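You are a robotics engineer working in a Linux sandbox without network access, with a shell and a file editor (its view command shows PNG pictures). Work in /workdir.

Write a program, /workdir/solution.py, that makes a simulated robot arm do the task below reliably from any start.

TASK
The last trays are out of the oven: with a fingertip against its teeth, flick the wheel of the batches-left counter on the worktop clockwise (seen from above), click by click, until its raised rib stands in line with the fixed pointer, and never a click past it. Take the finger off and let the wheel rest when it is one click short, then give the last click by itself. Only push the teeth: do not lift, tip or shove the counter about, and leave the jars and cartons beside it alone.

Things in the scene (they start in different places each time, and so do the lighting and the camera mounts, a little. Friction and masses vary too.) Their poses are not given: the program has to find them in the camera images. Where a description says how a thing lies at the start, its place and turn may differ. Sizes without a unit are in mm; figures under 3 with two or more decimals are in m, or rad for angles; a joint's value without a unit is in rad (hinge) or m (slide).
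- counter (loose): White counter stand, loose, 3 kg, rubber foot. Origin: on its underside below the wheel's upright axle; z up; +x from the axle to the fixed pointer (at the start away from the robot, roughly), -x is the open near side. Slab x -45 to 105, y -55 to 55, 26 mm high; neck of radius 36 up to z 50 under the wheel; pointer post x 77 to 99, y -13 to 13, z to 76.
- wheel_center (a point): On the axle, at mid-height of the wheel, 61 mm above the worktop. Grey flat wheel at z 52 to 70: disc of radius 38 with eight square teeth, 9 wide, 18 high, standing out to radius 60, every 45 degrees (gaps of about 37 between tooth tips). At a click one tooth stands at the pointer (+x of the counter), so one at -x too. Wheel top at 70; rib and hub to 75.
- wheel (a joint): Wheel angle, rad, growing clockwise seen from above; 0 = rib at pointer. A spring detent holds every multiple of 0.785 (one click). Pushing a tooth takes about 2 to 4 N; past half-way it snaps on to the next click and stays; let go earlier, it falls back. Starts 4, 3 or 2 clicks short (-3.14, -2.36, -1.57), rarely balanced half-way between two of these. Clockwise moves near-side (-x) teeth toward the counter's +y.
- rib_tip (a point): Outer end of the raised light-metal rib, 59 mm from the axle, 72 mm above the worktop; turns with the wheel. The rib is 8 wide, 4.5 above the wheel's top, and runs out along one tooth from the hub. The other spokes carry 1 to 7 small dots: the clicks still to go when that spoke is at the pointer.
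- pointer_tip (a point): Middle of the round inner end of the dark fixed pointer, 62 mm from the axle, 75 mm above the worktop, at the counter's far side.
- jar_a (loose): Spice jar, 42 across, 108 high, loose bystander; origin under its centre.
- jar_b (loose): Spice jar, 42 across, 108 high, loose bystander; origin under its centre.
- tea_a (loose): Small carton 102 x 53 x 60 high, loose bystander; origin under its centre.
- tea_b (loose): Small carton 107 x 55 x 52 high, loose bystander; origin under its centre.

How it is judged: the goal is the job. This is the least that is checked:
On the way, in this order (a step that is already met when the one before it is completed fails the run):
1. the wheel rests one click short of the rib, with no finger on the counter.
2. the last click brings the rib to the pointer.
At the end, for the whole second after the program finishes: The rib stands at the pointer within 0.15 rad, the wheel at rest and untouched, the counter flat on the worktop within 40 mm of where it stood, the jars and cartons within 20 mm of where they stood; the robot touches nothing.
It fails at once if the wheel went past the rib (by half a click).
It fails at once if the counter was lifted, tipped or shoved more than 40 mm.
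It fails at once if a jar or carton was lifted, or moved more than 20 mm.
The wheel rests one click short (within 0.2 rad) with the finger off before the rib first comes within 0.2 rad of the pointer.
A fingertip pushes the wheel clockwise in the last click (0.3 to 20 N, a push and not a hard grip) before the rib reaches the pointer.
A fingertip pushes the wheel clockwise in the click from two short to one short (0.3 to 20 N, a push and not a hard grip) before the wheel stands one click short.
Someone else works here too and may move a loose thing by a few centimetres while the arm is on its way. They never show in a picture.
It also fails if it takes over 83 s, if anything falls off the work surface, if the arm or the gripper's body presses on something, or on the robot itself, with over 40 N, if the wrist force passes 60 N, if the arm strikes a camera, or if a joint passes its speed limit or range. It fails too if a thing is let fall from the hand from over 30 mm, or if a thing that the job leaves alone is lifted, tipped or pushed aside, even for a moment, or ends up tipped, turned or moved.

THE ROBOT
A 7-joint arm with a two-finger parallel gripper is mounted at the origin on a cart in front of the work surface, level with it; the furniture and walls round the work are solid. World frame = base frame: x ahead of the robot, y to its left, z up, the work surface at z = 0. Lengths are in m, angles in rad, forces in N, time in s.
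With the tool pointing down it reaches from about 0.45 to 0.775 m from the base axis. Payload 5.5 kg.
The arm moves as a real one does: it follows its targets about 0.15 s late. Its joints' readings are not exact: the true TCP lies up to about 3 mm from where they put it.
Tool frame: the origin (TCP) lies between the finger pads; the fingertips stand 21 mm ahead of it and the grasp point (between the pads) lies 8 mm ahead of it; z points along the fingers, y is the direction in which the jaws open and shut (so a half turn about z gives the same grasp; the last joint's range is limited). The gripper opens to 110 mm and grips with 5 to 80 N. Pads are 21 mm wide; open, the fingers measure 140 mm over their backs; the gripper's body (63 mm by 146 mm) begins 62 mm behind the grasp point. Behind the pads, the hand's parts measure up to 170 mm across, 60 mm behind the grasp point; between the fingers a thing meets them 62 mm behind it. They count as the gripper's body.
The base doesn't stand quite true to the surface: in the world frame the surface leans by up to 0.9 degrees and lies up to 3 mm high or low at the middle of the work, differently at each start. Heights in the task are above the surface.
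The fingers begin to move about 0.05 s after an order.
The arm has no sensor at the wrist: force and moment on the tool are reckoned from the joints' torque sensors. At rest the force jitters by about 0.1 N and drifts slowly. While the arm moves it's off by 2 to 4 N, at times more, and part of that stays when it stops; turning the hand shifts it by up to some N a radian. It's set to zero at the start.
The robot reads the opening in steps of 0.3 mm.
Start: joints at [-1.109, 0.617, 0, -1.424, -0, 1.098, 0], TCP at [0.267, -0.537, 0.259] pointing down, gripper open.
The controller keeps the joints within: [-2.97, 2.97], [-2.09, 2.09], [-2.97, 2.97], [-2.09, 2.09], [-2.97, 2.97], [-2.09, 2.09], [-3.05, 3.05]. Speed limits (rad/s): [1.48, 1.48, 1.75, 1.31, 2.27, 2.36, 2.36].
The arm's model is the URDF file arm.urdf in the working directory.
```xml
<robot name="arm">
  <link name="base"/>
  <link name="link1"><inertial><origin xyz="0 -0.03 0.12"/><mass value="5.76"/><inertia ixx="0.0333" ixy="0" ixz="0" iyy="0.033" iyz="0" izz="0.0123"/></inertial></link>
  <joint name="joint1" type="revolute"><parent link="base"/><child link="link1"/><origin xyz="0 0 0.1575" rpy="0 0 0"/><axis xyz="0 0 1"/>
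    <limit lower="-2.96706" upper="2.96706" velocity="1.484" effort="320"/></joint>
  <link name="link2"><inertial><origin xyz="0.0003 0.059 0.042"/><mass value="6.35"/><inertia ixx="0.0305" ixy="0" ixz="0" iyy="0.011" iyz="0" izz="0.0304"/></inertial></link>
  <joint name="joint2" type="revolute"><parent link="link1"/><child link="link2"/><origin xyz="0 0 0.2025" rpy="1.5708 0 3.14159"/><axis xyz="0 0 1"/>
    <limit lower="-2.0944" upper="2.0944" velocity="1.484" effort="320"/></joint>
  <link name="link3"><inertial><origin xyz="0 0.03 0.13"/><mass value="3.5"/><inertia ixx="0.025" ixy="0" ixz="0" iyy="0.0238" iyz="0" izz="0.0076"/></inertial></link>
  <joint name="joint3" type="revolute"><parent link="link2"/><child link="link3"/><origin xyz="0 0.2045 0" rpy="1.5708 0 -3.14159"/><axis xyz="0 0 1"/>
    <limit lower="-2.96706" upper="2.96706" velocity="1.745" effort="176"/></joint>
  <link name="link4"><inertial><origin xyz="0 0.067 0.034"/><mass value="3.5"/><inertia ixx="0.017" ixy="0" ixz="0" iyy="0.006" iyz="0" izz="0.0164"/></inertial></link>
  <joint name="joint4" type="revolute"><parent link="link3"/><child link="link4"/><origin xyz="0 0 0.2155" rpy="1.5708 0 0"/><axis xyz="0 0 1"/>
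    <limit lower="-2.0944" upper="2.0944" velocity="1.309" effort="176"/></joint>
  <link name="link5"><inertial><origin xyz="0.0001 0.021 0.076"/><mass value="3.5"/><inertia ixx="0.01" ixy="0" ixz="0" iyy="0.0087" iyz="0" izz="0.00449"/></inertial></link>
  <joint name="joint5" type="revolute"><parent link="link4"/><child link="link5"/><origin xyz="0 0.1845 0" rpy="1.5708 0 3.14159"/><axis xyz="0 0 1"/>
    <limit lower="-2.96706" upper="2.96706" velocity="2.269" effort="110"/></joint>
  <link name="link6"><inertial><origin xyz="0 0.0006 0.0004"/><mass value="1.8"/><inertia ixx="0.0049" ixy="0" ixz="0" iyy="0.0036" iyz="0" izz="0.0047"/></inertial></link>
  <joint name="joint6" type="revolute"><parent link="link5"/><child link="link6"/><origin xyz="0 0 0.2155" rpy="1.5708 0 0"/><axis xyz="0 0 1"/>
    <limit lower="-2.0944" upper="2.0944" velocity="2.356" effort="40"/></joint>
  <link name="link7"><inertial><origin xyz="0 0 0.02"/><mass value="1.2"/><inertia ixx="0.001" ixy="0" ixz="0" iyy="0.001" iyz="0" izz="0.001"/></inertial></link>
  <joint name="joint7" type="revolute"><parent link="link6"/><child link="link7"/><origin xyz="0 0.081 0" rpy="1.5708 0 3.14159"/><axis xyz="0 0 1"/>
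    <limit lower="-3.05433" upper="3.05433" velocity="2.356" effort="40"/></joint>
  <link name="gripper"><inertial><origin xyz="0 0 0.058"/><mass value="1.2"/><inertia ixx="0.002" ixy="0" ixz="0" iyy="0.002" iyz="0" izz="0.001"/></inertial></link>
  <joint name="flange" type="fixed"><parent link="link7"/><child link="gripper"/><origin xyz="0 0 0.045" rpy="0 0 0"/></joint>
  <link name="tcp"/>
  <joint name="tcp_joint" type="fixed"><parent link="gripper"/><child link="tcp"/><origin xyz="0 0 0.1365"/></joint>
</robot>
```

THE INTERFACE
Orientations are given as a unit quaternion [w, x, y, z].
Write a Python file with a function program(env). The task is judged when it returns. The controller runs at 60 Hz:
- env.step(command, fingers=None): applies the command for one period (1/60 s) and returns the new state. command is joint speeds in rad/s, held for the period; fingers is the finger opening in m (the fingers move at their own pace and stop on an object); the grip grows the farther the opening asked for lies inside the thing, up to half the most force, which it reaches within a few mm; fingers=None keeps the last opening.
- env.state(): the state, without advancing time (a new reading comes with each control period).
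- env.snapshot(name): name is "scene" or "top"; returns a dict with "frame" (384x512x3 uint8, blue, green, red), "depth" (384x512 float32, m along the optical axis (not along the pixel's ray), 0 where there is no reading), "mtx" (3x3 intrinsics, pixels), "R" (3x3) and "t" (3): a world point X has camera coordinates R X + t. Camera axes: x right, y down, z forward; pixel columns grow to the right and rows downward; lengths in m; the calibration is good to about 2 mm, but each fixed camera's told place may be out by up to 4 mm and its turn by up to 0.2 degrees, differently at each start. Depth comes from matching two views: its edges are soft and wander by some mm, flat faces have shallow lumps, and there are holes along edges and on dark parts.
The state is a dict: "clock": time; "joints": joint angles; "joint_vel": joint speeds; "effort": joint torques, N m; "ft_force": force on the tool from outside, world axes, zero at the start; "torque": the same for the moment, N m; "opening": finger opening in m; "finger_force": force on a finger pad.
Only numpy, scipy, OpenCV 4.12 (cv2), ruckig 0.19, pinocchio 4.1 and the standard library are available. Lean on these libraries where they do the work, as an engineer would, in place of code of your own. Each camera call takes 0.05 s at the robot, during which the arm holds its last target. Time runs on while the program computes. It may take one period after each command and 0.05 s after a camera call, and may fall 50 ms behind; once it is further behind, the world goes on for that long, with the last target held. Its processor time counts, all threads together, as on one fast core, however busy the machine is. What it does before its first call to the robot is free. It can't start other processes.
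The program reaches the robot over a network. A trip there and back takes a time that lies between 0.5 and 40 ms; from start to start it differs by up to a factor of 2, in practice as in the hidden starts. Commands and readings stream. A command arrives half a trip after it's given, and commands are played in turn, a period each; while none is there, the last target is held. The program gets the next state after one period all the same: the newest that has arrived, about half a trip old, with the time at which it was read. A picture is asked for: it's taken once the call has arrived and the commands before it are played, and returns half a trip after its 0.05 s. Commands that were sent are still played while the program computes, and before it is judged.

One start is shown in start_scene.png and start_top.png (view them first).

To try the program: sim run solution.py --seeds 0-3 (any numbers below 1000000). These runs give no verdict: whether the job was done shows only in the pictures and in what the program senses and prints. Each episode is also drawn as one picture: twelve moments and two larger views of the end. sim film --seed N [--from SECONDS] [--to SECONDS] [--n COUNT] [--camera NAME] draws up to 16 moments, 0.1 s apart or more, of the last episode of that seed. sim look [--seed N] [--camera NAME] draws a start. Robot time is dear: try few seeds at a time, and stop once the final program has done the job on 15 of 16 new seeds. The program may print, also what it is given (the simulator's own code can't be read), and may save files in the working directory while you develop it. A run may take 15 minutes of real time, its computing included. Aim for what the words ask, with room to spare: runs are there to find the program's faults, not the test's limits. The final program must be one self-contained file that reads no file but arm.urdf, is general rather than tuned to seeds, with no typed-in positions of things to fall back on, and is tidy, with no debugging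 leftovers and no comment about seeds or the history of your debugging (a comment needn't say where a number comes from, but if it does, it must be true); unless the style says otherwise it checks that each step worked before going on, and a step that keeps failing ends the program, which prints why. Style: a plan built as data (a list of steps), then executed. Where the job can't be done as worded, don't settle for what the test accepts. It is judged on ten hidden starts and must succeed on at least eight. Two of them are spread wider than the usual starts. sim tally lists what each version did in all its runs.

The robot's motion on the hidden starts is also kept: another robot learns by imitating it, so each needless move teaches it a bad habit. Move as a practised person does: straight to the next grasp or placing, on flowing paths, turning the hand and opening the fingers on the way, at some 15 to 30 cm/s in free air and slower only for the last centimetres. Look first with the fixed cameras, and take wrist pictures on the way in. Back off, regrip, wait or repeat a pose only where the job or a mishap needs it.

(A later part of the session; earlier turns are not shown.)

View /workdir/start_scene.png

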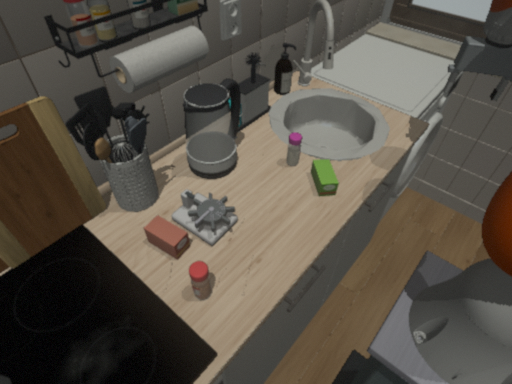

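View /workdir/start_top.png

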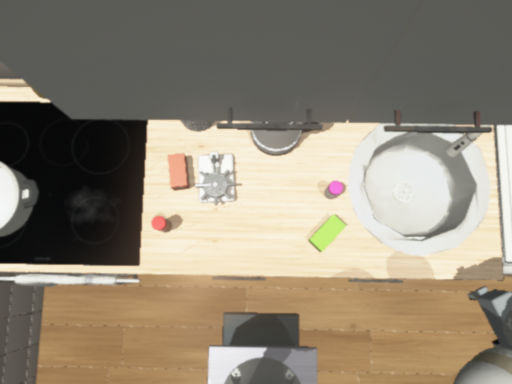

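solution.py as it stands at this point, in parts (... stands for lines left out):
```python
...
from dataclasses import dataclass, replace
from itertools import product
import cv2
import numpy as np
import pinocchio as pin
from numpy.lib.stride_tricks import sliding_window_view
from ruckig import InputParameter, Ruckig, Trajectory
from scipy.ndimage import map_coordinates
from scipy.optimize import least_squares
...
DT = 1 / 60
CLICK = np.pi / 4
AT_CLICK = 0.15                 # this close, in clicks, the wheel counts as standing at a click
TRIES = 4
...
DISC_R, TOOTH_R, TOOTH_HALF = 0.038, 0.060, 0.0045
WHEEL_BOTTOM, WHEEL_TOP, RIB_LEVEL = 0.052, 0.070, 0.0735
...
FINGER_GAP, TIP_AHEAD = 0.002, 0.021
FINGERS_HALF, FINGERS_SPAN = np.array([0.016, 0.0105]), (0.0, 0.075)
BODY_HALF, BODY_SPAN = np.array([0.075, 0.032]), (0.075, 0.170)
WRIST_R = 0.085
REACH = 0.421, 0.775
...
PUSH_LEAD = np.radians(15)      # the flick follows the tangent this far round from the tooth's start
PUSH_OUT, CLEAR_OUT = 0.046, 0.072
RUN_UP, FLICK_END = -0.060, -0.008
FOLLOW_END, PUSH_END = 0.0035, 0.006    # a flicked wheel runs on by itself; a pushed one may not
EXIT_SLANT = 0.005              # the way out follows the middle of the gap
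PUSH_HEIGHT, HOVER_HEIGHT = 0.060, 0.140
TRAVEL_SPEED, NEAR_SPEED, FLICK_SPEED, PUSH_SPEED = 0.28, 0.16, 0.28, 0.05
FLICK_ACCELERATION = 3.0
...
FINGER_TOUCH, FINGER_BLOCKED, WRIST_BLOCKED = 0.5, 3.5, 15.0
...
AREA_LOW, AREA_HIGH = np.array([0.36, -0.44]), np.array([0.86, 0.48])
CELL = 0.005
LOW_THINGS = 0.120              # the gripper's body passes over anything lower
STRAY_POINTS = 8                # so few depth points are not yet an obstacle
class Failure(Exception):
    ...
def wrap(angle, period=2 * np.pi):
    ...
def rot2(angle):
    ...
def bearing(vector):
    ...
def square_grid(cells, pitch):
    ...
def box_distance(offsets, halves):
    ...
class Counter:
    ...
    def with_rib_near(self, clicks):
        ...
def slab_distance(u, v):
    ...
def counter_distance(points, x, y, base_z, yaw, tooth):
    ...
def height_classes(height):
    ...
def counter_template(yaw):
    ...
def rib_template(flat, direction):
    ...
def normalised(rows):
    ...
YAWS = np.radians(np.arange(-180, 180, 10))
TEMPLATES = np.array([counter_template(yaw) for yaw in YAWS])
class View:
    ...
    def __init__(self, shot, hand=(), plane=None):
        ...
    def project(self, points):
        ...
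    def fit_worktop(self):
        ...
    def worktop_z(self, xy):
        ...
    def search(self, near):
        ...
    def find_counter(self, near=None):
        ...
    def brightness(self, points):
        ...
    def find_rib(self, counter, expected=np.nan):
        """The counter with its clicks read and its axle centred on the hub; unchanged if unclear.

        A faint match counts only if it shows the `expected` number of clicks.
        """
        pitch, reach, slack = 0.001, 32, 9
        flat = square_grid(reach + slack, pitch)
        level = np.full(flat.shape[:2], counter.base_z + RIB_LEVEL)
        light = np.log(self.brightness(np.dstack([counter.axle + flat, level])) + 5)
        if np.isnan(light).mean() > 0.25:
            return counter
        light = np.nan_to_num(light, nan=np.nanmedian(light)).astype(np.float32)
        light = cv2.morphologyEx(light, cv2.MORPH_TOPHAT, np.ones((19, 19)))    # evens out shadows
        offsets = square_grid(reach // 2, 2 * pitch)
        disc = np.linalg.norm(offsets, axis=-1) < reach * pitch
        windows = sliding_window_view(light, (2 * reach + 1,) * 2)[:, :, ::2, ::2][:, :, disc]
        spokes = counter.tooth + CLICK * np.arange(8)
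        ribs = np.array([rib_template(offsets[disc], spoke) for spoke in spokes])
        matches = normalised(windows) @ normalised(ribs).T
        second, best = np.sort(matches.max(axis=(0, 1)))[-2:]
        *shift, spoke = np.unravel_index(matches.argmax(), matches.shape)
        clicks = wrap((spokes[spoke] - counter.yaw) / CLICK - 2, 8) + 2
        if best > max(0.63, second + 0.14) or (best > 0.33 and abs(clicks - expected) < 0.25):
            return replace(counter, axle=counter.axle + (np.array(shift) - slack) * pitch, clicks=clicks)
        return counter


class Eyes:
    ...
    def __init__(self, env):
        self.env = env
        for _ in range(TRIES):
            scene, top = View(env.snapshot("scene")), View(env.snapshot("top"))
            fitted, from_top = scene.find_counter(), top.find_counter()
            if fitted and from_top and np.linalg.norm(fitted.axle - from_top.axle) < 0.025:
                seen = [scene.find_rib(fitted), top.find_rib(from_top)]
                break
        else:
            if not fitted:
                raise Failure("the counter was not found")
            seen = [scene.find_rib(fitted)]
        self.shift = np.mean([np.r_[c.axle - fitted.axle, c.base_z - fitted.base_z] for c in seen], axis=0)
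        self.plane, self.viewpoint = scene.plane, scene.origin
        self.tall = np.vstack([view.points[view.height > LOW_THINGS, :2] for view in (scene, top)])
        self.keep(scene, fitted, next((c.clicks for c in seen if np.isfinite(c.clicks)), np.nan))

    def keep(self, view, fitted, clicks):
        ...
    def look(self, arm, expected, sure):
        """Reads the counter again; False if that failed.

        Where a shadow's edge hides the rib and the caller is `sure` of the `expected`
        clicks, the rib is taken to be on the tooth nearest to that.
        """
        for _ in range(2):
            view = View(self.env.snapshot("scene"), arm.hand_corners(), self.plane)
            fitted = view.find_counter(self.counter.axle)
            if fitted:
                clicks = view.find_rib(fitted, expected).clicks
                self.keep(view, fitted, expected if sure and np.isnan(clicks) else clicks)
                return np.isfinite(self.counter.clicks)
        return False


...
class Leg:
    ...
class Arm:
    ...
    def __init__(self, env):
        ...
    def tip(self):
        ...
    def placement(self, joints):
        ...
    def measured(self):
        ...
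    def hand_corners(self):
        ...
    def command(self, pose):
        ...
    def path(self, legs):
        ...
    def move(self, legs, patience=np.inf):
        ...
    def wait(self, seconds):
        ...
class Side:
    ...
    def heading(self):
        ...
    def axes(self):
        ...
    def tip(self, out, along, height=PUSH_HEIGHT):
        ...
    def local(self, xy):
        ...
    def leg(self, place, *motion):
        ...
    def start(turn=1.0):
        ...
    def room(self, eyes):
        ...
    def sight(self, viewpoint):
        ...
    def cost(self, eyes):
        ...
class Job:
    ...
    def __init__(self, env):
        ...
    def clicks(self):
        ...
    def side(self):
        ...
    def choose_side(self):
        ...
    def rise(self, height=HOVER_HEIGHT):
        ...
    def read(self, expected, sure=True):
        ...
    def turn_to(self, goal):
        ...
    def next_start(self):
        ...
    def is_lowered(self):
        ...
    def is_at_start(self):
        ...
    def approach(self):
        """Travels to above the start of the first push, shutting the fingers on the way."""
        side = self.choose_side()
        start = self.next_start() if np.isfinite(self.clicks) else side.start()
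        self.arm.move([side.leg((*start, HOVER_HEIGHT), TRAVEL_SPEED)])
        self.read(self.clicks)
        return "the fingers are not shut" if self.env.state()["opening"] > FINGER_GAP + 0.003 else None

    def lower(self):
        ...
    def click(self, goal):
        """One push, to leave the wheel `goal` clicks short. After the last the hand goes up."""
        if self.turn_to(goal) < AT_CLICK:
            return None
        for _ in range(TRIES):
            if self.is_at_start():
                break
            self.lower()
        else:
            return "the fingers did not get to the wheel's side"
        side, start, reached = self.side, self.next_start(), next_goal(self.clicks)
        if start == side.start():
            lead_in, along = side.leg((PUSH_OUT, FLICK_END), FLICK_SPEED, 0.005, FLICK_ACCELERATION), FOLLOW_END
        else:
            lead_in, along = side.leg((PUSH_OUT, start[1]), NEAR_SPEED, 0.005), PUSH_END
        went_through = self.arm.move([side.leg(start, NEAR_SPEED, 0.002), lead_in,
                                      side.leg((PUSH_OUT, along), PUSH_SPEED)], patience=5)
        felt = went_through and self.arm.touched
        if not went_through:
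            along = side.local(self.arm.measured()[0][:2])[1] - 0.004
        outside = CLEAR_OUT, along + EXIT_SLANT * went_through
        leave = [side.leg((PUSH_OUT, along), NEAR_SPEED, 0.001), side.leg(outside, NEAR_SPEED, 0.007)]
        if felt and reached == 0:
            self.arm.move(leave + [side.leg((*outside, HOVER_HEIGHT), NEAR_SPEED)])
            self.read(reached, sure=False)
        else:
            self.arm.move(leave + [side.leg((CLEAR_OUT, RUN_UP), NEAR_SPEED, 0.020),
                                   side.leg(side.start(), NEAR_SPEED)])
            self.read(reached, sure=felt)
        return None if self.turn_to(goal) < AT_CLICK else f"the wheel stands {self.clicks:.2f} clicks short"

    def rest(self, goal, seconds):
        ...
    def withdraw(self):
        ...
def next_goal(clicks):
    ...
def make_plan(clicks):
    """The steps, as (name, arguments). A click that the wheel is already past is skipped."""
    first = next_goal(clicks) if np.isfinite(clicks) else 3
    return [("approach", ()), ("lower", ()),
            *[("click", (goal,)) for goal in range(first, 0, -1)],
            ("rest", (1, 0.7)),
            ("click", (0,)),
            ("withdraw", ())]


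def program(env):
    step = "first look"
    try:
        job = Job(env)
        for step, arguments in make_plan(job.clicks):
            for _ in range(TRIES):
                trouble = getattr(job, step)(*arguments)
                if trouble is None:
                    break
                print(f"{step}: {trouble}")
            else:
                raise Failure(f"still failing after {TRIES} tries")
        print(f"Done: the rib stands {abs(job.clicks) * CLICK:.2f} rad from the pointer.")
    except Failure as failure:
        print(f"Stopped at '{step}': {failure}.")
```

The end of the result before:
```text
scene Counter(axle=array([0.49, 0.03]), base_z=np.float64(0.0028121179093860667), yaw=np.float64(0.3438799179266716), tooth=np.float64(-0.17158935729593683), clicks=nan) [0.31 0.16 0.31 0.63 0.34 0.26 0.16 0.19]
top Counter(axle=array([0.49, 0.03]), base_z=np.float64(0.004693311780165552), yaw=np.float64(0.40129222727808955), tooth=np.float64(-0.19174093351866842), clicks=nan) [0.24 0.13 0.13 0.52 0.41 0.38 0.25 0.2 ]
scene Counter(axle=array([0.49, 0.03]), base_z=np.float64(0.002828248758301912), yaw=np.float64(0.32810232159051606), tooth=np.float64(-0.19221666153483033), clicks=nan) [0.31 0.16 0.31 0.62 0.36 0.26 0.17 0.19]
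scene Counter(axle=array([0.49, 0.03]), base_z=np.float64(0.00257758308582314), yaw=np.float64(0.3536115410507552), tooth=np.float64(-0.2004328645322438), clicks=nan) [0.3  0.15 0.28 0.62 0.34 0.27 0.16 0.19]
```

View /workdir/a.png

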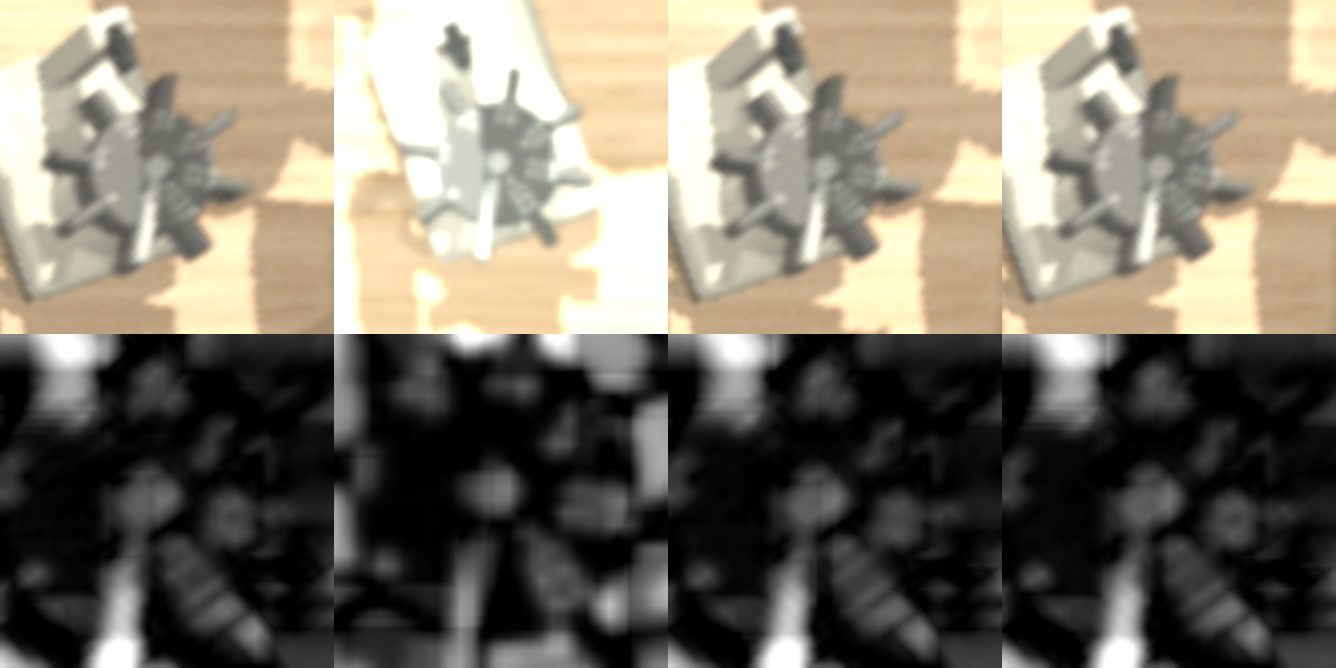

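```bash
cd /workdir; python - <<'E'
s=open('solution.py').read()
def R(a,b):
    global s
    assert s.count(a)==1,a
    s=s.replace(a,b)
R("best > max(0.63, second + 0.14)","best > max(0.47, second + 0.15)")
R('''        self.keep(scene, fitted, next((c.clicks for c in seen if np.isfinite(c.clicks)), np.nan))
''','''        # If a shadow hides the rib, the fewest clicks that a start can need are assumed:
        # one push is then safe, and it turns the rib into other light.
        counts = [c.clicks for c in seen if np.isfinite(c.clicks)]
        self.rib_seen = bool(counts)
        self.keep(scene, fitted, counts[0] if counts else FEWEST_CLICKS + 0.5 - AT_CLICK)
''')
R('''                self.keep(view, fitted, expected if''','''                self.rib_seen |= bool(np.isfinite(clicks))
                self.keep(view, fitted, expected if''')
R("TRIES = 4\n","FEWEST_CLICKS, MOST_CLICKS = 2, 4       # to go at the start\nTRIES = 4\n")
R('''        start = self.next_start() if np.isfinite(self.clicks) else side.start()
        self.arm.move([side.leg((*start, HOVER_HEIGHT), TRAVEL_SPEED)])
''','''        self.arm.move([side.leg((*self.next_start(), HOVER_HEIGHT), TRAVEL_SPEED)])
''')
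R("        if start == side.start():\n","        flick = start == side.start()\n        if flick:\n")
R("felt = went_through and self.arm.touched","sure = went_through and (self.arm.touched or not flick) and self.eyes.rib_seen")
R("if felt and reached","if sure and reached")
R("self.read(reached, sure=felt)","self.read(reached, sure)")
R('''    first = next_goal(clicks) if np.isfinite(clicks) else 3
''','')
R("range(first, 0, -1)","range(next_goal(clicks), 0, -1)")
R("make_plan(job.clicks)","make_plan(job.clicks if job.eyes.rib_seen else MOST_CLICKS)")
open('solution.py','w').write(s)
E
sh mkdev.sh
cp dev.py f1.py; cat >> f1.py <<'E'
_f=View.find_rib;K=[0]
def ff(s,c,e=np.nan):
    K[0]+=1
    return c if K[0]<=4 else _f(s,c,e)
View.find_rib=ff
E
sim run dev.py --seeds 1002; sim run f1.py --seeds 11; sed -n '/^class Job/,$p' solution.py; awk 'length>115' solution.py
```

```text
seed 1002: ran (13.27 s, 0.05 s of it while the program computed)
  peaks (forces smoothed over 0.04 s; joint_speed as a share of its limit): {'wrist_N': 6.58, 'joint_speed': 0.54}
  printed:
    t=0.10 axle [488.   32.1] yaw 19.7 clicks 3.34 
          side 2 [6.2, inf, inf, 1.1, 0.6]
    t=2.85 axle [489.3  31.8] yaw 19.3 clicks 3.33 
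          side 2 [6.1, inf, inf, 1.0, 0.6]
    t=3.68 axle [489.   31.7] yaw 20.3 clicks 3.32 
    t=5.67 axle [489.  32.] yaw 19.9 clicks 2.99 
          p5 ok at [ 46. -32.] [3.3, 1.2, 1.7, 1.2, 1.8, 1.2, 0.7, 1.1, 0.8] max 3.3 n 11
          pinf ok at [46.  1.] [0.6, 0.0, 0.0, 0.0, 0.0, 0.0, 0.0, 0.0, 0.0] max 0.6 n 1
    t=7.48 axle [488.3  33.5] yaw 18.3 clicks 1.99 
          p5 ok at [ 46. -32.] [6.5, 1.9, 2.1, 2.0, 1.1, 0.7, 1.2, 1.2, 0.3] max 6.5 n 9
          pinf ok at [46. -0.] [0.4, 0.0, 0.0, 0.0, 0.0, 0.0, 0.0, 0.0, 0.0] max 0.4 n 1
    t=9.45 axle [488.8  33.2] yaw 18.9 clicks 0.99 
    t=10.21 axle [488.   33.5] yaw 18.9 clicks 1.00 
          p5 ok at [ 46. -32.] [5.1, 1.9, 1.6, 1.4, 1.4, 0.9, 0.5, 0.9, 0.7] max 5.1 n 10
    t=11.97 axle [488.7  33.3] yaw 18.6 clicks -0.00 
    Done: the rib stands 0.00 rad from the pointer.
    data/q362459432.pkl
seed 1002 drawn, picture: /workdir/pics/film_57_1002.png
1 run
seed 11: ran (13.37 s, 0.08 s of it while the program computed)
  peaks (forces smoothed over 0.04 s; joint_speed as a share of its limit): {'wrist_N': 5.6, 'joint_speed': 0.34}
  printed:
    t=0.18 axle [530.9  66.3] yaw -40.8 clicks 2.02 UNCLEAR
          side 1 [4.8, 5.6, 2.5, 0.5, 0.6]
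    t=2.98 axle [531.   66.2] yaw -40.8 clicks 2.03 UNCLEAR
          side 1 [4.8, 5.6, 2.5, 0.5, 0.6]
    t=3.82 axle [531.4  66.1] yaw -40.1 clicks 2.00 UNCLEAR
          p5 ok at [ 45. -28.] [3.1, 1.3, 2.5, 1.8, 1.0, 0.7, 0.9, 0.9, 0.6] max 3.1 n 12
          pinf ok at [46.  3.] [0.3, 0.5, 0.1, 0.0, 0.0, 0.0, 0.0, 0.0, 0.0] max 0.5 n 2
    t=5.72 axle [530.8  66.3] yaw -40.6 clicks 2.99 
    click: the wheel stands 2.99 clicks short
          p5 ok at [ 45. -28.] [4.7, 1.5, 1.4, 2.1, 1.6, 0.9, 1.3, 0.6, 0.8] max 4.7 n 11
    t=7.61 axle [530.6  66.1] yaw -39.9 clicks 2.01 
    click: the wheel stands 2.01 clicks short
          p5 ok at [ 45. -28.] [1.3, 2.0, 2.6, 2.0, 1.0, 1.1, 0.5, 1.2, 0.5] max 2.6 n 12
          pinf ok at [47.  3.] [1.2, 0.4, 0.0, 0.0, 0.0, 0.0, 0.0, 0.0, 0.0] max 1.2 n 2
    t=9.51 axle [530.9  66.9] yaw -40.9 clicks 1.00 
    t=10.26 axle [530.3  66.7] yaw -40.7 clicks 1.02 
          p5 ok at [ 45. -28.] [4.8, 0.6, 1.7, 1.8, 1.3, 1.3, 0.9, 0.7, 0.9] max 4.8 n 11
    t=12.07 axle [532.1  66.9] yaw -40.8 clicks 0.00 
    Done: the rib stands 0.00 rad from the pointer.
    data/q840127814.pkl
seed 11 drawn, picture: /workdir/pics/film_58_11.png
1 run
class Job:
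    """The plan's steps each return None when they have worked, or else what was wrong."""

    def __init__(self, env):
        self.env, self.arm, self.eyes = env, Arm(env), Eyes(env)
        self.index = None

    @property
    def clicks(self):
        return self.eyes.counter.clicks

    @property
    def side(self):
        return Side(self.eyes.counter, self.index)

    def choose_side(self):
        costs = {index: Side(self.eyes.counter, index).cost(self.eyes) - 1.0 * (index == self.index)
                 for index in range(-2, 3)}
        self.index = min(costs, key=costs.get)
        if np.isinf(costs[self.index]):
            raise Failure("no side of the wheel is both free and in reach")
        return self.side

    def rise(self, height=HOVER_HEIGHT):
        """The leg straight up to that height."""
        z = max(self.arm.tip[2], self.eyes.counter.base_z + height)
        return Leg(np.r_[self.arm.tip[:2], z], self.arm.pose[3], NEAR_SPEED, 0.015)

    def read(self, expected, sure=True):
        """Reads the wheel, moving the hand and its shadow away as far as that needs.

        On a side where the lowered hand hides the wheel, a `sure` count is taken on trust.
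        """
        hidden = self.is_lowered() and self.side.sight(self.eyes.viewpoint) < DISC_R / 2
        if hidden and sure:
            self.eyes.counter.clicks = expected
            return
        if not hidden and self.eyes.look(self.arm, expected, sure):
            return
        for height, inward in ((0.04, 0), (0.04, 1), (0.10, 1)):
            up = self.rise(HOVER_HEIGHT + height)
            across = inward * np.r_[self.eyes.counter.axle - up.tip[:2], 0]
            self.arm.move([up, replace(up, tip=up.tip + across)])
            self.arm.wait(0.1)
            if self.eyes.look(self.arm, expected, sure):
                return
        raise Failure("the wheel cannot be read")

    def turn_to(self, goal):
        """Clicks left to push for the wheel to stand `goal` short of the pointer."""
        turn = self.clicks - goal
        if turn < -AT_CLICK and goal <= 1:
            raise Failure(f"the wheel stands {self.clicks:.2f} clicks short, past the {goal} aimed for")
        return turn

    def next_start(self):
        return Side.start(self.clicks - next_goal(self.clicks))

    def is_lowered(self):
        return self.arm.tip[2] < self.eyes.counter.base_z + WHEEL_TOP

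    def is_at_start(self):
        off = np.linalg.norm(self.side.local(self.arm.tip[:2]) - self.next_start())
        return self.is_lowered() and off < 0.010 and self.side.room(self.eyes) > 0.003

    def approach(self):
        """Travels to above the start of the first push, shutting the fingers on the way."""
        side = self.choose_side()
        self.arm.move([side.leg((*self.next_start(), HOVER_HEIGHT), TRAVEL_SPEED)])
        self.read(self.clicks)
        return "the fingers are not shut" if self.env.state()["opening"] > FINGER_GAP + 0.003 else None

    def lower(self):
        """Brings the fingertips down beside the wheel, and checks that it is still there."""
        side, start = self.choose_side(), self.next_start()
        unhindered = self.arm.move([self.rise(), side.leg((*start, HOVER_HEIGHT), NEAR_SPEED, 0.015),
                                    side.leg(start, NEAR_SPEED)], patience=2)
        if not unhindered:
            self.arm.move([self.rise()])
        self.read(self.clicks)
        return None if self.is_at_start() else "the fingers did not get to the wheel's side"

    def click(self, goal):
        """One push, to leave the wheel `goal` clicks short. After the last the hand goes up."""
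        if self.turn_to(goal) < AT_CLICK:
            return None
        for _ in range(TRIES):
            if self.is_at_start():
                break
            self.lower()
        else:
            return "the fingers did not get to the wheel's side"
        side, start, reached = self.side, self.next_start(), next_goal(self.clicks)
        flick = start == side.start()
        if flick:
            lead_in, along = side.leg((PUSH_OUT, FLICK_END), FLICK_SPEED, 0.005, FLICK_ACCELERATION), FOLLOW_END
        else:
            lead_in, along = side.leg((PUSH_OUT, start[1]), NEAR_SPEED, 0.005), PUSH_END
        went_through = self.arm.move([side.leg(start, NEAR_SPEED, 0.002), lead_in,
                                      side.leg((PUSH_OUT, along), PUSH_SPEED)], patience=5)
        sure = went_through and (self.arm.touched or not flick) and self.eyes.rib_seen
        if not went_through:
            along = side.local(self.arm.measured()[0][:2])[1] - 0.004
        outside = CLEAR_OUT, along + EXIT_SLANT * went_through
        leave = [side.leg((PUSH_OUT, along), NEAR_SPEED, 0.001), side.leg(outside, NEAR_SPEED, 0.007)]
        if sure and reached == 0:
            self.arm.move(leave + [side.leg((*outside, HOVER_HEIGHT), NEAR_SPEED)])
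            self.read(reached, sure=False)
        else:
            self.arm.move(leave + [side.leg((CLEAR_OUT, RUN_UP), NEAR_SPEED, 0.020),
                                   side.leg(side.start(), NEAR_SPEED)])
            self.read(reached, sure)
        return None if self.turn_to(goal) < AT_CLICK else f"the wheel stands {self.clicks:.2f} clicks short"

    def rest(self, goal, seconds):
        """Leaves the wheel alone and checks that it stays at its click."""
        self.arm.wait(seconds)
        self.read(self.clicks)
        if self.turn_to(goal) < AT_CLICK:
            return None
        return self.click(goal) or "the wheel had left its click"

    def withdraw(self):
        """Takes the hand up if it is still down beside the wheel."""
        if self.is_lowered():
            self.arm.move([self.rise()])


def next_goal(clicks):
    """The click that the next push brings the wheel to."""
    return int(np.ceil(clicks - AT_CLICK)) - 1


def make_plan(clicks):
    """The steps, as (name, arguments). A click that the wheel is already past is skipped."""
    return [("approach", ()), ("lower", ()),
            *[("click", (goal,)) for goal in range(next_goal(clicks), 0, -1)],
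            ("rest", (1, 0.7)),
            ("click", (0,)),
            ("withdraw", ())]


def program(env):
    step = "first look"
    try:
        job = Job(env)
        for step, arguments in make_plan(job.clicks if job.eyes.rib_seen else MOST_CLICKS):
            for _ in range(TRIES):
                trouble = getattr(job, step)(*arguments)
                if trouble is None:
                    break
                print(f"{step}: {trouble}")
            else:
                raise Failure(f"still failing after {TRIES} tries")
        print(f"Done: the rib stands {abs(job.clicks) * CLICK:.2f} rad from the pointer.")
    except Failure as failure:
        print(f"Stopped at '{step}': {failure}.")
```

```bash
cd /workdir; python - <<'E'
s=open('solution.py').read()
a=s.index('    def click(self');b=s.index('    def rest(')
s=s[:a]+'''    def push(self):
        """One loop: a flick from a click, or a plain push from between two, then a new reading."""
        side, start, reached = self.side, self.next_start(), next_goal(self.clicks)
        flick = start == side.start()
        if flick:
            lead_in = side.leg((PUSH_OUT, FLICK_END), FLICK_SPEED, 0.005, FLICK_ACCELERATION)
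        else:
            lead_in = side.leg((PUSH_OUT, start[1]), NEAR_SPEED, 0.005)
        along = FOLLOW_END if flick else PUSH_END
        went_through = self.arm.move([side.leg(start, NEAR_SPEED, 0.002), lead_in,
                                      side.leg((PUSH_OUT, along), PUSH_SPEED)], patience=5)
        sure = went_through and (self.arm.touched or not flick) and self.eyes.rib_seen
        if not went_through:
            along = side.local(self.arm.measured()[0][:2])[1] - 0.004       # eases off the tooth
        outside = CLEAR_OUT, along + EXIT_SLANT * went_through
        leave = [side.leg((PUSH_OUT, along), NEAR_SPEED, 0.001), side.leg(outside, NEAR_SPEED, 0.007)]
        if sure and reached == 0:
            self.arm.move(leave + [side.leg((*outside, HOVER_HEIGHT), NEAR_SPEED)])
            self.read(reached, sure=False)      # the end result has to be seen
        else:
            self.arm.move(leave + [side.leg((CLEAR_OUT, RUN_UP), NEAR_SPEED, 0.020),
                                   side.leg(side.start(), NEAR_SPEED)])
            self.read(reached, sure)

    def click(self, goal):
        """Gives the click that leaves the wheel `goal` clicks short."""
        if self.turn_to(goal) < AT_CLICK:
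            return None
        if not self.is_at_start() and (trouble := self.lower()):
            return trouble
        self.push()
        return None if self.turn_to(goal) < AT_CLICK else f"the wheel stands {self.clicks:.2f} clicks short"

'''+s[b:]
s=s.replace('''        if not self.is_at_start() and (trouble := self.lower()):
            return trouble
        self.push()
''','''        if not self.is_at_start() and (trouble := self.lower()):
            return trouble
        if self.turn_to(goal) >= AT_CLICK:
            self.push()
''')
s=s.replace("TRIES = 4","TRIES = 5")
open('solution.py','w').write(s)
E
sim run solution.py --seeds 2000-2007 | grep -v "drawn\|printed"
```

```text
seed 2000: ran (12.05 s, 0.34 s of it while the program computed)
  peaks (forces smoothed over 0.04 s; joint_speed as a share of its limit): {'wrist_N': 7.93, 'joint_speed': 0.34}
    Done: the rib stands 0.02 rad from the pointer.
seed 2001: ran (11.45 s, 0.23 s of it while the program computed)
  peaks (forces smoothed over 0.04 s; joint_speed as a share of its limit): {'wrist_N': 10.65, 'joint_speed': 0.52}
    Done: the rib stands 0.01 rad from the pointer.
seed 2002: ran (12.22 s, 0.31 s of it while the program computed)
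  peaks (forces smoothed over 0.04 s; joint_speed as a share of its limit): {'wrist_N': 3.62, 'joint_speed': 0.33}
    Done: the rib stands 0.00 rad from the pointer.
seed 2003: ran (11.02 s, 0.36 s of it while the program computed)
  peaks (forces smoothed over 0.04 s; joint_speed as a share of its limit): {'wrist_N': 7.28, 'joint_speed': 0.42}
    Done: the rib stands 0.03 rad from the pointer.
seed 2004: ran (10.67 s)
  peaks (forces smoothed over 0.04 s; joint_speed as a share of its limit): {'wrist_N': 5.02, 'joint_speed': 0.33}
    Done: the rib stands 0.02 rad from the pointer.
seed 2005: ran (13.11 s)
  peaks (forces smoothed over 0.04 s; joint_speed as a share of its limit): {'wrist_N': 4.05, 'joint_speed': 0.32}
    Done: the rib stands 0.03 rad from the pointer.
seed 2006: ran (13.42 s)
  peaks (forces smoothed over 0.04 s; joint_speed as a share of its limit): {'wrist_N': 7.36, 'joint_speed': 0.34}
    Done: the rib stands 0.01 rad from the pointer.
seed 2007: ran (13.37 s, 0.13 s of it while the program computed)
  peaks (forces smoothed over 0.04 s; joint_speed as a share of its limit): {'wrist_N': 6.22, 'joint_speed': 0.53}
    Done: the rib stands 0.01 rad from the pointer.
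8 run
```

```bash
cd /workdir; sim run solution.py --seeds 2008-2015 | grep -v "drawn\|printed"; python - <<'E'
import cv2,glob,numpy as np
ims=[]
for s in range(2000,2016):
    im=cv2.imread(glob.glob(f'pics/film_*_{s}.png')[0])[675:,600:]
    im=cv2.resize(im[150:350,190:450],None,fx=1.5,fy=1.5,interpolation=cv2.INTER_CUBIC);cv2.putText(im,str(s),(4,18),0,.6,(0,255,255),2);ims.append(im)
cv2.imwrite('a.png',np.vstack([np.hstack(ims[i:i+4]) for i in range(0,16,4)]))
E
cp pics/film_*_2001.png b.png
```

View /workdir/a.png

View /workdir/b.png

```text
seed 2008: ran (13.63 s, 0.33 s of it while the program computed)
  peaks (forces smoothed over 0.04 s; joint_speed as a share of its limit): {'wrist_N': 3.62, 'joint_speed': 0.33}
    Done: the rib stands 0.02 rad from the pointer.
seed 2009: ran (13.84 s, 0.2 s of it while the program computed)
  peaks (forces smoothed over 0.04 s; joint_speed as a share of its limit): {'wrist_N': 6.62, 'joint_speed': 0.35}
    Done: the rib stands 0.01 rad from the pointer.
seed 2010: ran (9.66 s, 0.26 s of it while the program computed)
  peaks (forces smoothed over 0.04 s; joint_speed as a share of its limit): {'wrist_N': 5.06, 'joint_speed': 0.33}
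    Done: the rib stands 0.01 rad from the pointer.
seed 2011: ran (11.87 s, 0.52 s of it while the program computed)
  peaks (forces smoothed over 0.04 s; joint_speed as a share of its limit): {'wrist_N': 3.71, 'joint_speed': 0.41}
    Done: the rib stands 0.01 rad from the pointer.
seed 2012: ran (9.23 s, 0.27 s of it while the program computed)
  peaks (forces smoothed over 0.04 s; joint_speed as a share of its limit): {'wrist_N': 4.57, 'joint_speed': 0.37}
    Done: the rib stands 0.00 rad from the pointer.
seed 2013: ran (9.71 s, 0.05 s of it while the program computed)
  peaks (forces smoothed over 0.04 s; joint_speed as a share of its limit): {'wrist_N': 6.34, 'joint_speed': 0.52}
    Done: the rib stands 0.00 rad from the pointer.
seed 2014: ran (9.59 s, 0.18 s of it while the program computed)
  peaks (forces smoothed over 0.04 s; joint_speed as a share of its limit): {'wrist_N': 3.55, 'joint_speed': 0.34}
    Done: the rib stands 0.04 rad from the pointer.
seed 2015: ran (13.17 s, 0.33 s of it while the program computed)
  peaks (forces smoothed over 0.04 s; joint_speed as a share of its limit): {'wrist_N': 6.4, 'joint_speed': 0.59}
    Done: the rib stands 0.01 rad from the pointer.
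8 run
```

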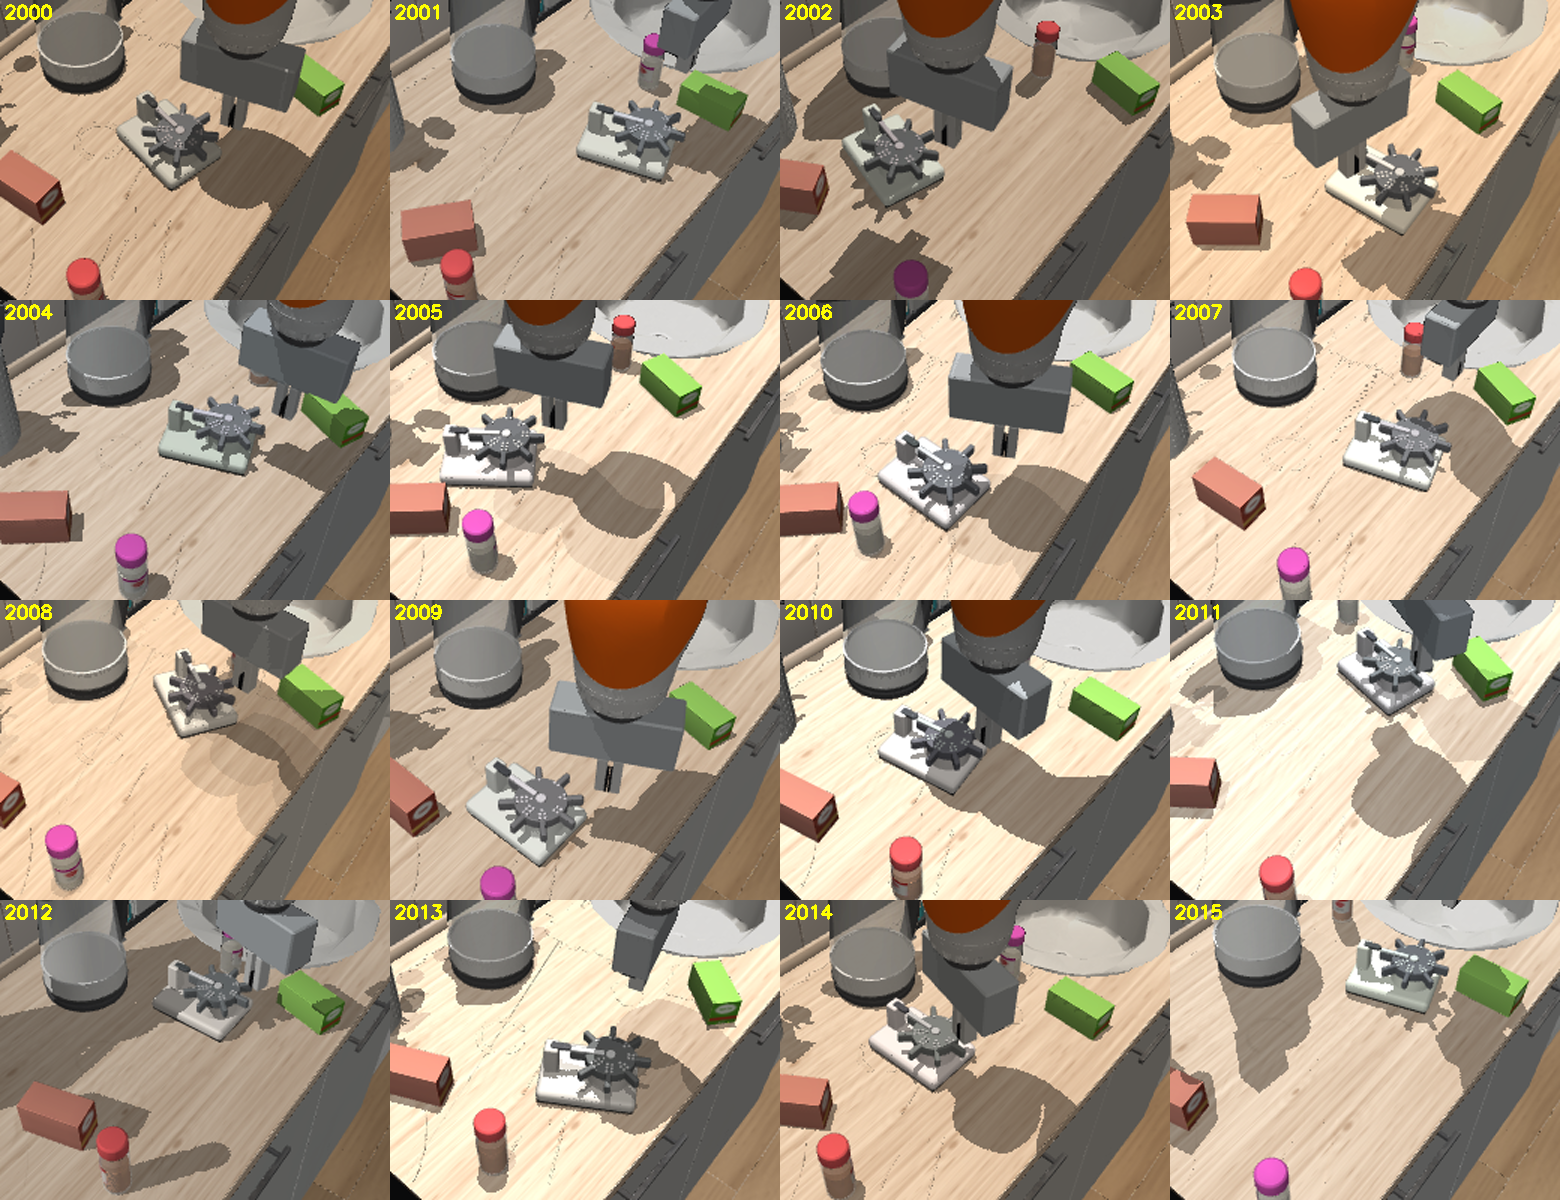

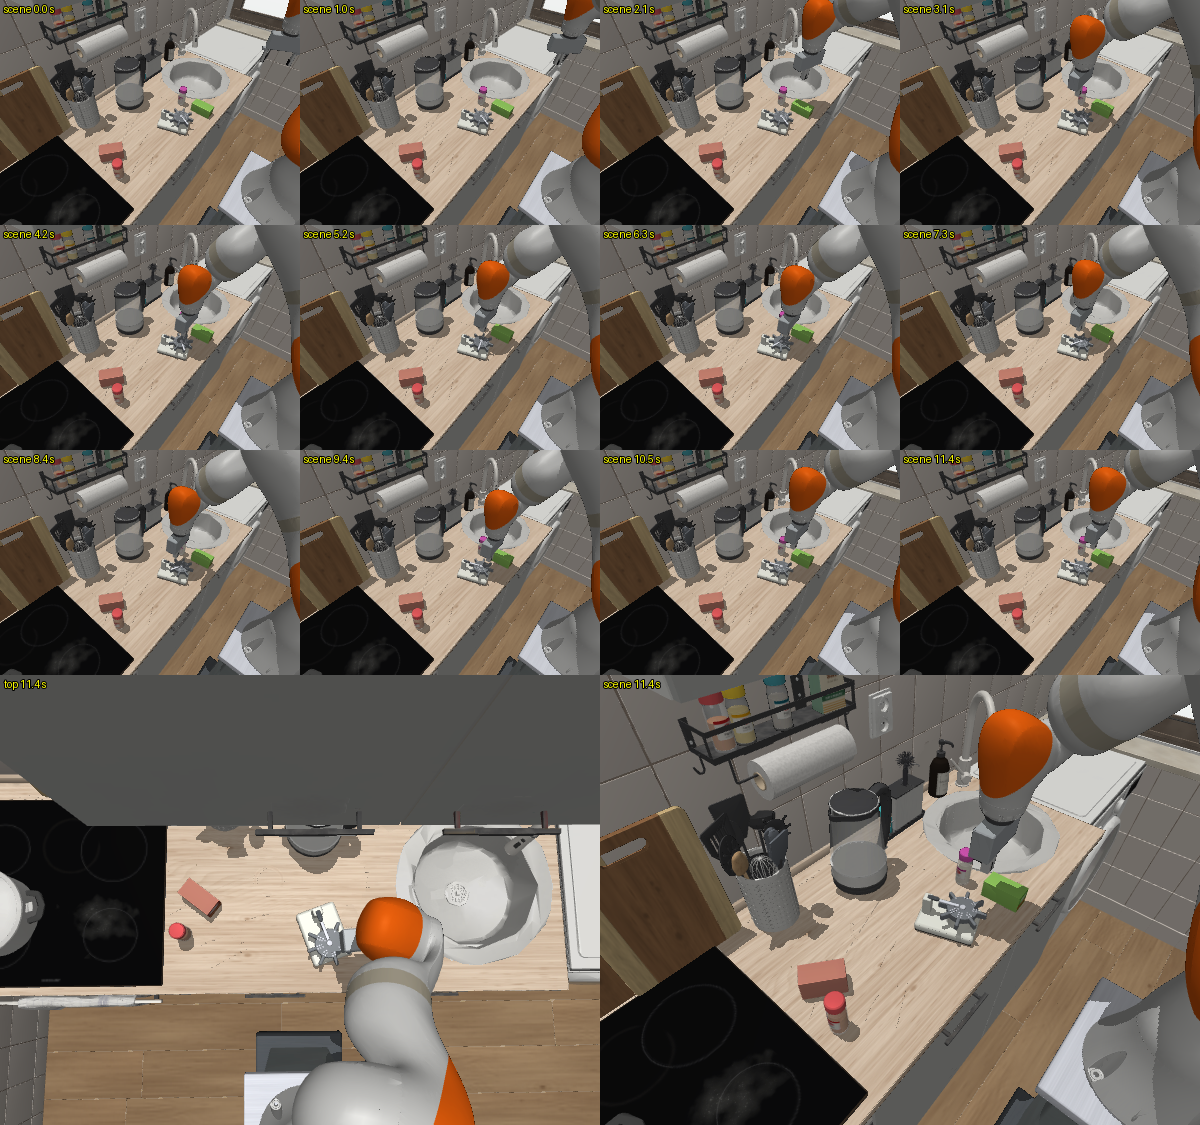

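```bash
cd /workdir; python - <<'E'
import cv2,glob,numpy as np
rows=[]
for s in range(2000,2016):
    im=cv2.imread(glob.glob(f'pics/film_*_{s}.png')[0]);a=im[:225,:300];b=im[450:675,900:]
    d=cv2.absdiff(a,b);c=lambda x:cv2.resize(x[75:185,85:235],None,fx=1.7,fy=1.7)
    rows.append(np.hstack([c(a),c(cv2.convertScaleAbs(d,alpha=3))]))
cv2.imwrite('a.png',np.vstack([np.hstack((rows+[rows[0]*0]*2)[i:i+3]) for i in range(0,18,3)]))
E
mkdir -p dev && mv probe*.py ren.py v*.py t[0-9].py ana*.py exp.py f[12].py dev.py mkdev.sh log0.txt data b.png dev/; rm -rf __pycache__; sim tally | tail -8; grep -n -i "seed\|debug\|contrast" solution.py; ls
```

View /workdir/a.png

```text
version 11, f2.py: 1 runs, on seeds 16; peak wrist force 2 N, highest fall 0 mm, largest shift of a thing to be left alone 0 mm
version 12, f1.py: 1 runs, on seeds 2; peak wrist force 16 N, highest fall 0 mm, largest shift of a thing to be left alone 2 mm
version 13, f2.py: 1 runs, on seeds 16; peak wrist force 5 N, highest fall 0 mm, largest shift of a thing to be left alone 0 mm
version 14, solution.py: 8 runs, on seeds 1000-1007; peak wrist force 11 N, highest fall 0 mm, largest shift of a thing to be left alone 3 mm
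version 15, dev.py: 1 runs, on seeds 1002; peak wrist force 2 N, highest fall 0 mm, largest shift of a thing to be left alone 0 mm
version 16, dev.py: 1 runs, on seeds 1002; peak wrist force 7 N, highest fall 0 mm, largest shift of a thing to be left alone 0 mm
version 17, f1.py: 1 runs, on seeds 11; peak wrist force 6 N, highest fall 0 mm, largest shift of a thing to be left alone 0 mm
version 18, solution.py as it stands: 16 runs, on seeds 2000-2015; peak wrist force 11 N, highest fall 0 mm, largest shift of a thing to be left alone 1 mm
a.png
arm.urdf
dev
pics
solution.py
start_scene.png
start_top.png
```

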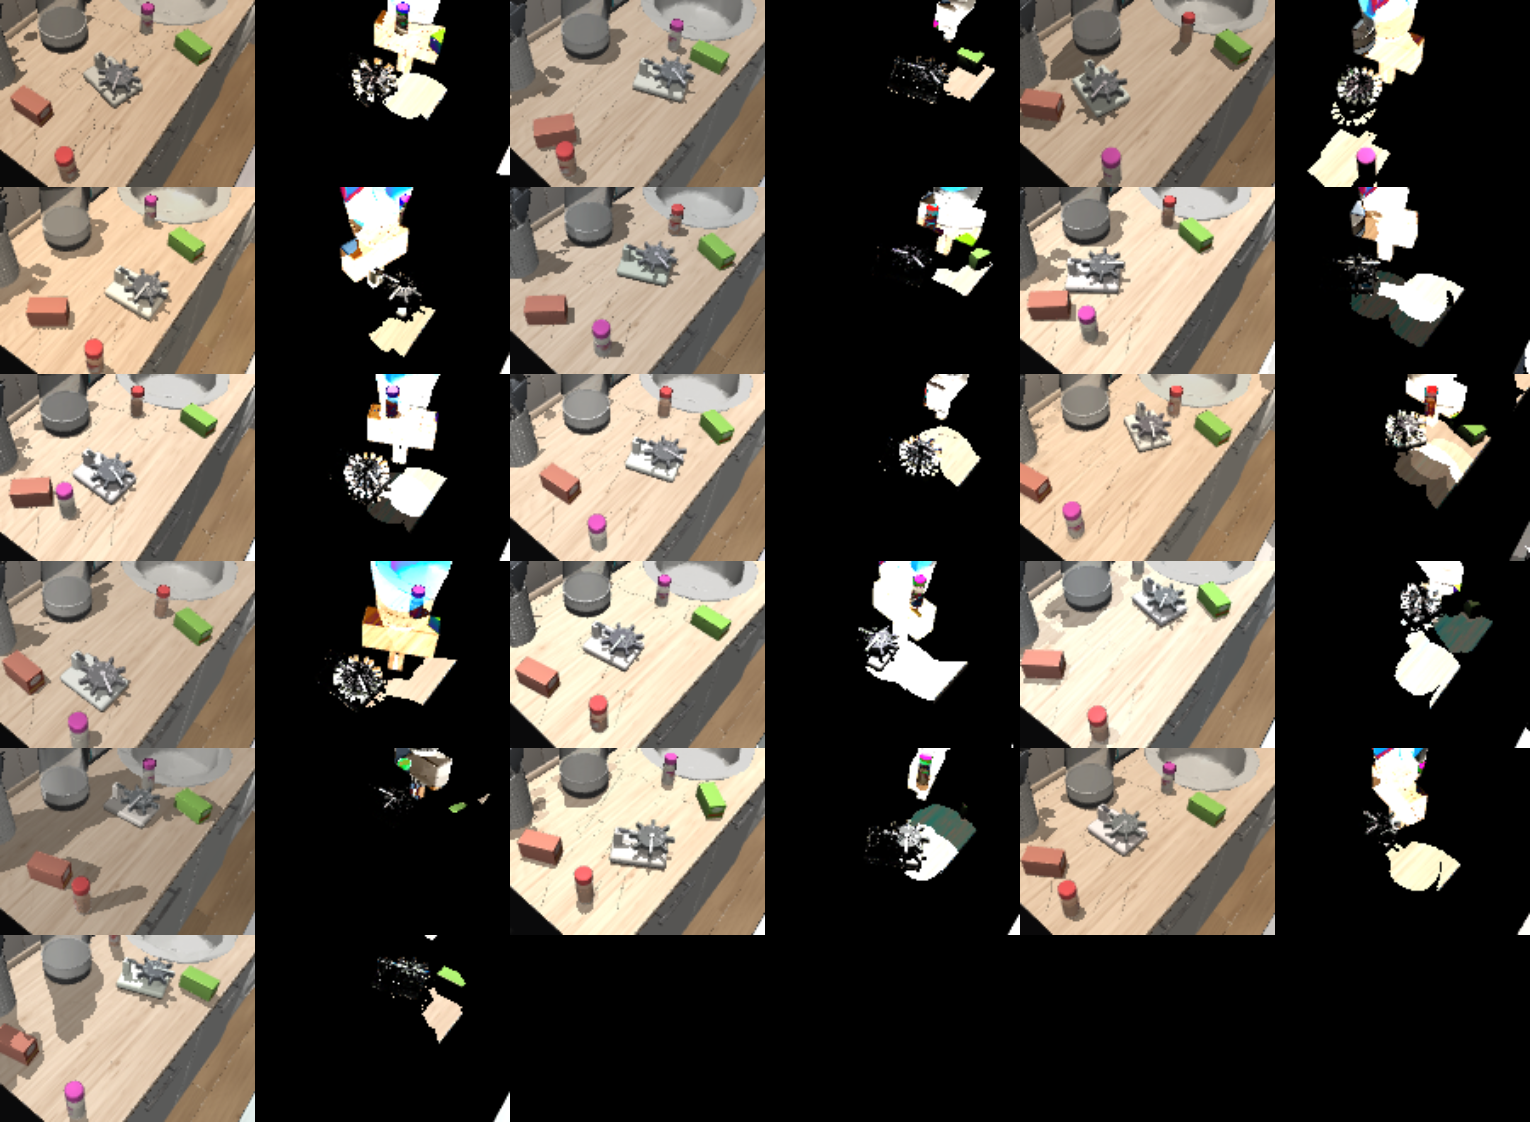

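```bash
cd /workdir; mv a.png dev/; sim tally
```

```text
versions 1-6: 29 runs
version 7, exp.py: 2 runs, on seeds 1-2; peak wrist force 36 N, highest fall 0 mm, largest shift of a thing to be left alone 23 mm
version 8, dev.py: 4 runs, on seeds 0-3; peak wrist force 14 N, highest fall 0 mm, largest shift of a thing to be left alone 0 mm
version 9, dev.py: 8 runs, on seeds 5,7,9,12,14,16-17,19; peak wrist force 8 N, highest fall 0 mm, largest shift of a thing to be left alone 0 mm
version 10, f1.py: 1 runs, on seeds 1; peak wrist force 12 N, highest fall 0 mm, largest shift of a thing to be left alone 0 mm
version 11, f2.py: 1 runs, on seeds 16; peak wrist force 2 N, highest fall 0 mm, largest shift of a thing to be left alone 0 mm
version 12, f1.py: 1 runs, on seeds 2; peak wrist force 16 N, highest fall 0 mm, largest shift of a thing to be left alone 2 mm
version 13, f2.py: 1 runs, on seeds 16; peak wrist force 5 N, highest fall 0 mm, largest shift of a thing to be left alone 0 mm
version 14, solution.py: 8 runs, on seeds 1000-1007; peak wrist force 11 N, highest fall 0 mm, largest shift of a thing to be left alone 3 mm
version 15, dev.py: 1 runs, on seeds 1002; peak wrist force 2 N, highest fall 0 mm, largest shift of a thing to be left alone 0 mm
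version 16, dev.py: 1 runs, on seeds 1002; peak wrist force 7 N, highest fall 0 mm, largest shift of a thing to be left alone 0 mm
version 17, f1.py: 1 runs, on seeds 11; peak wrist force 6 N, highest fall 0 mm, largest shift of a thing to be left alone 0 mm
version 18, solution.py as it stands: 16 runs, on seeds 2000-2015; peak wrist force 11 N, highest fall 0 mm, largest shift of a thing to be left alone 1 mm
```

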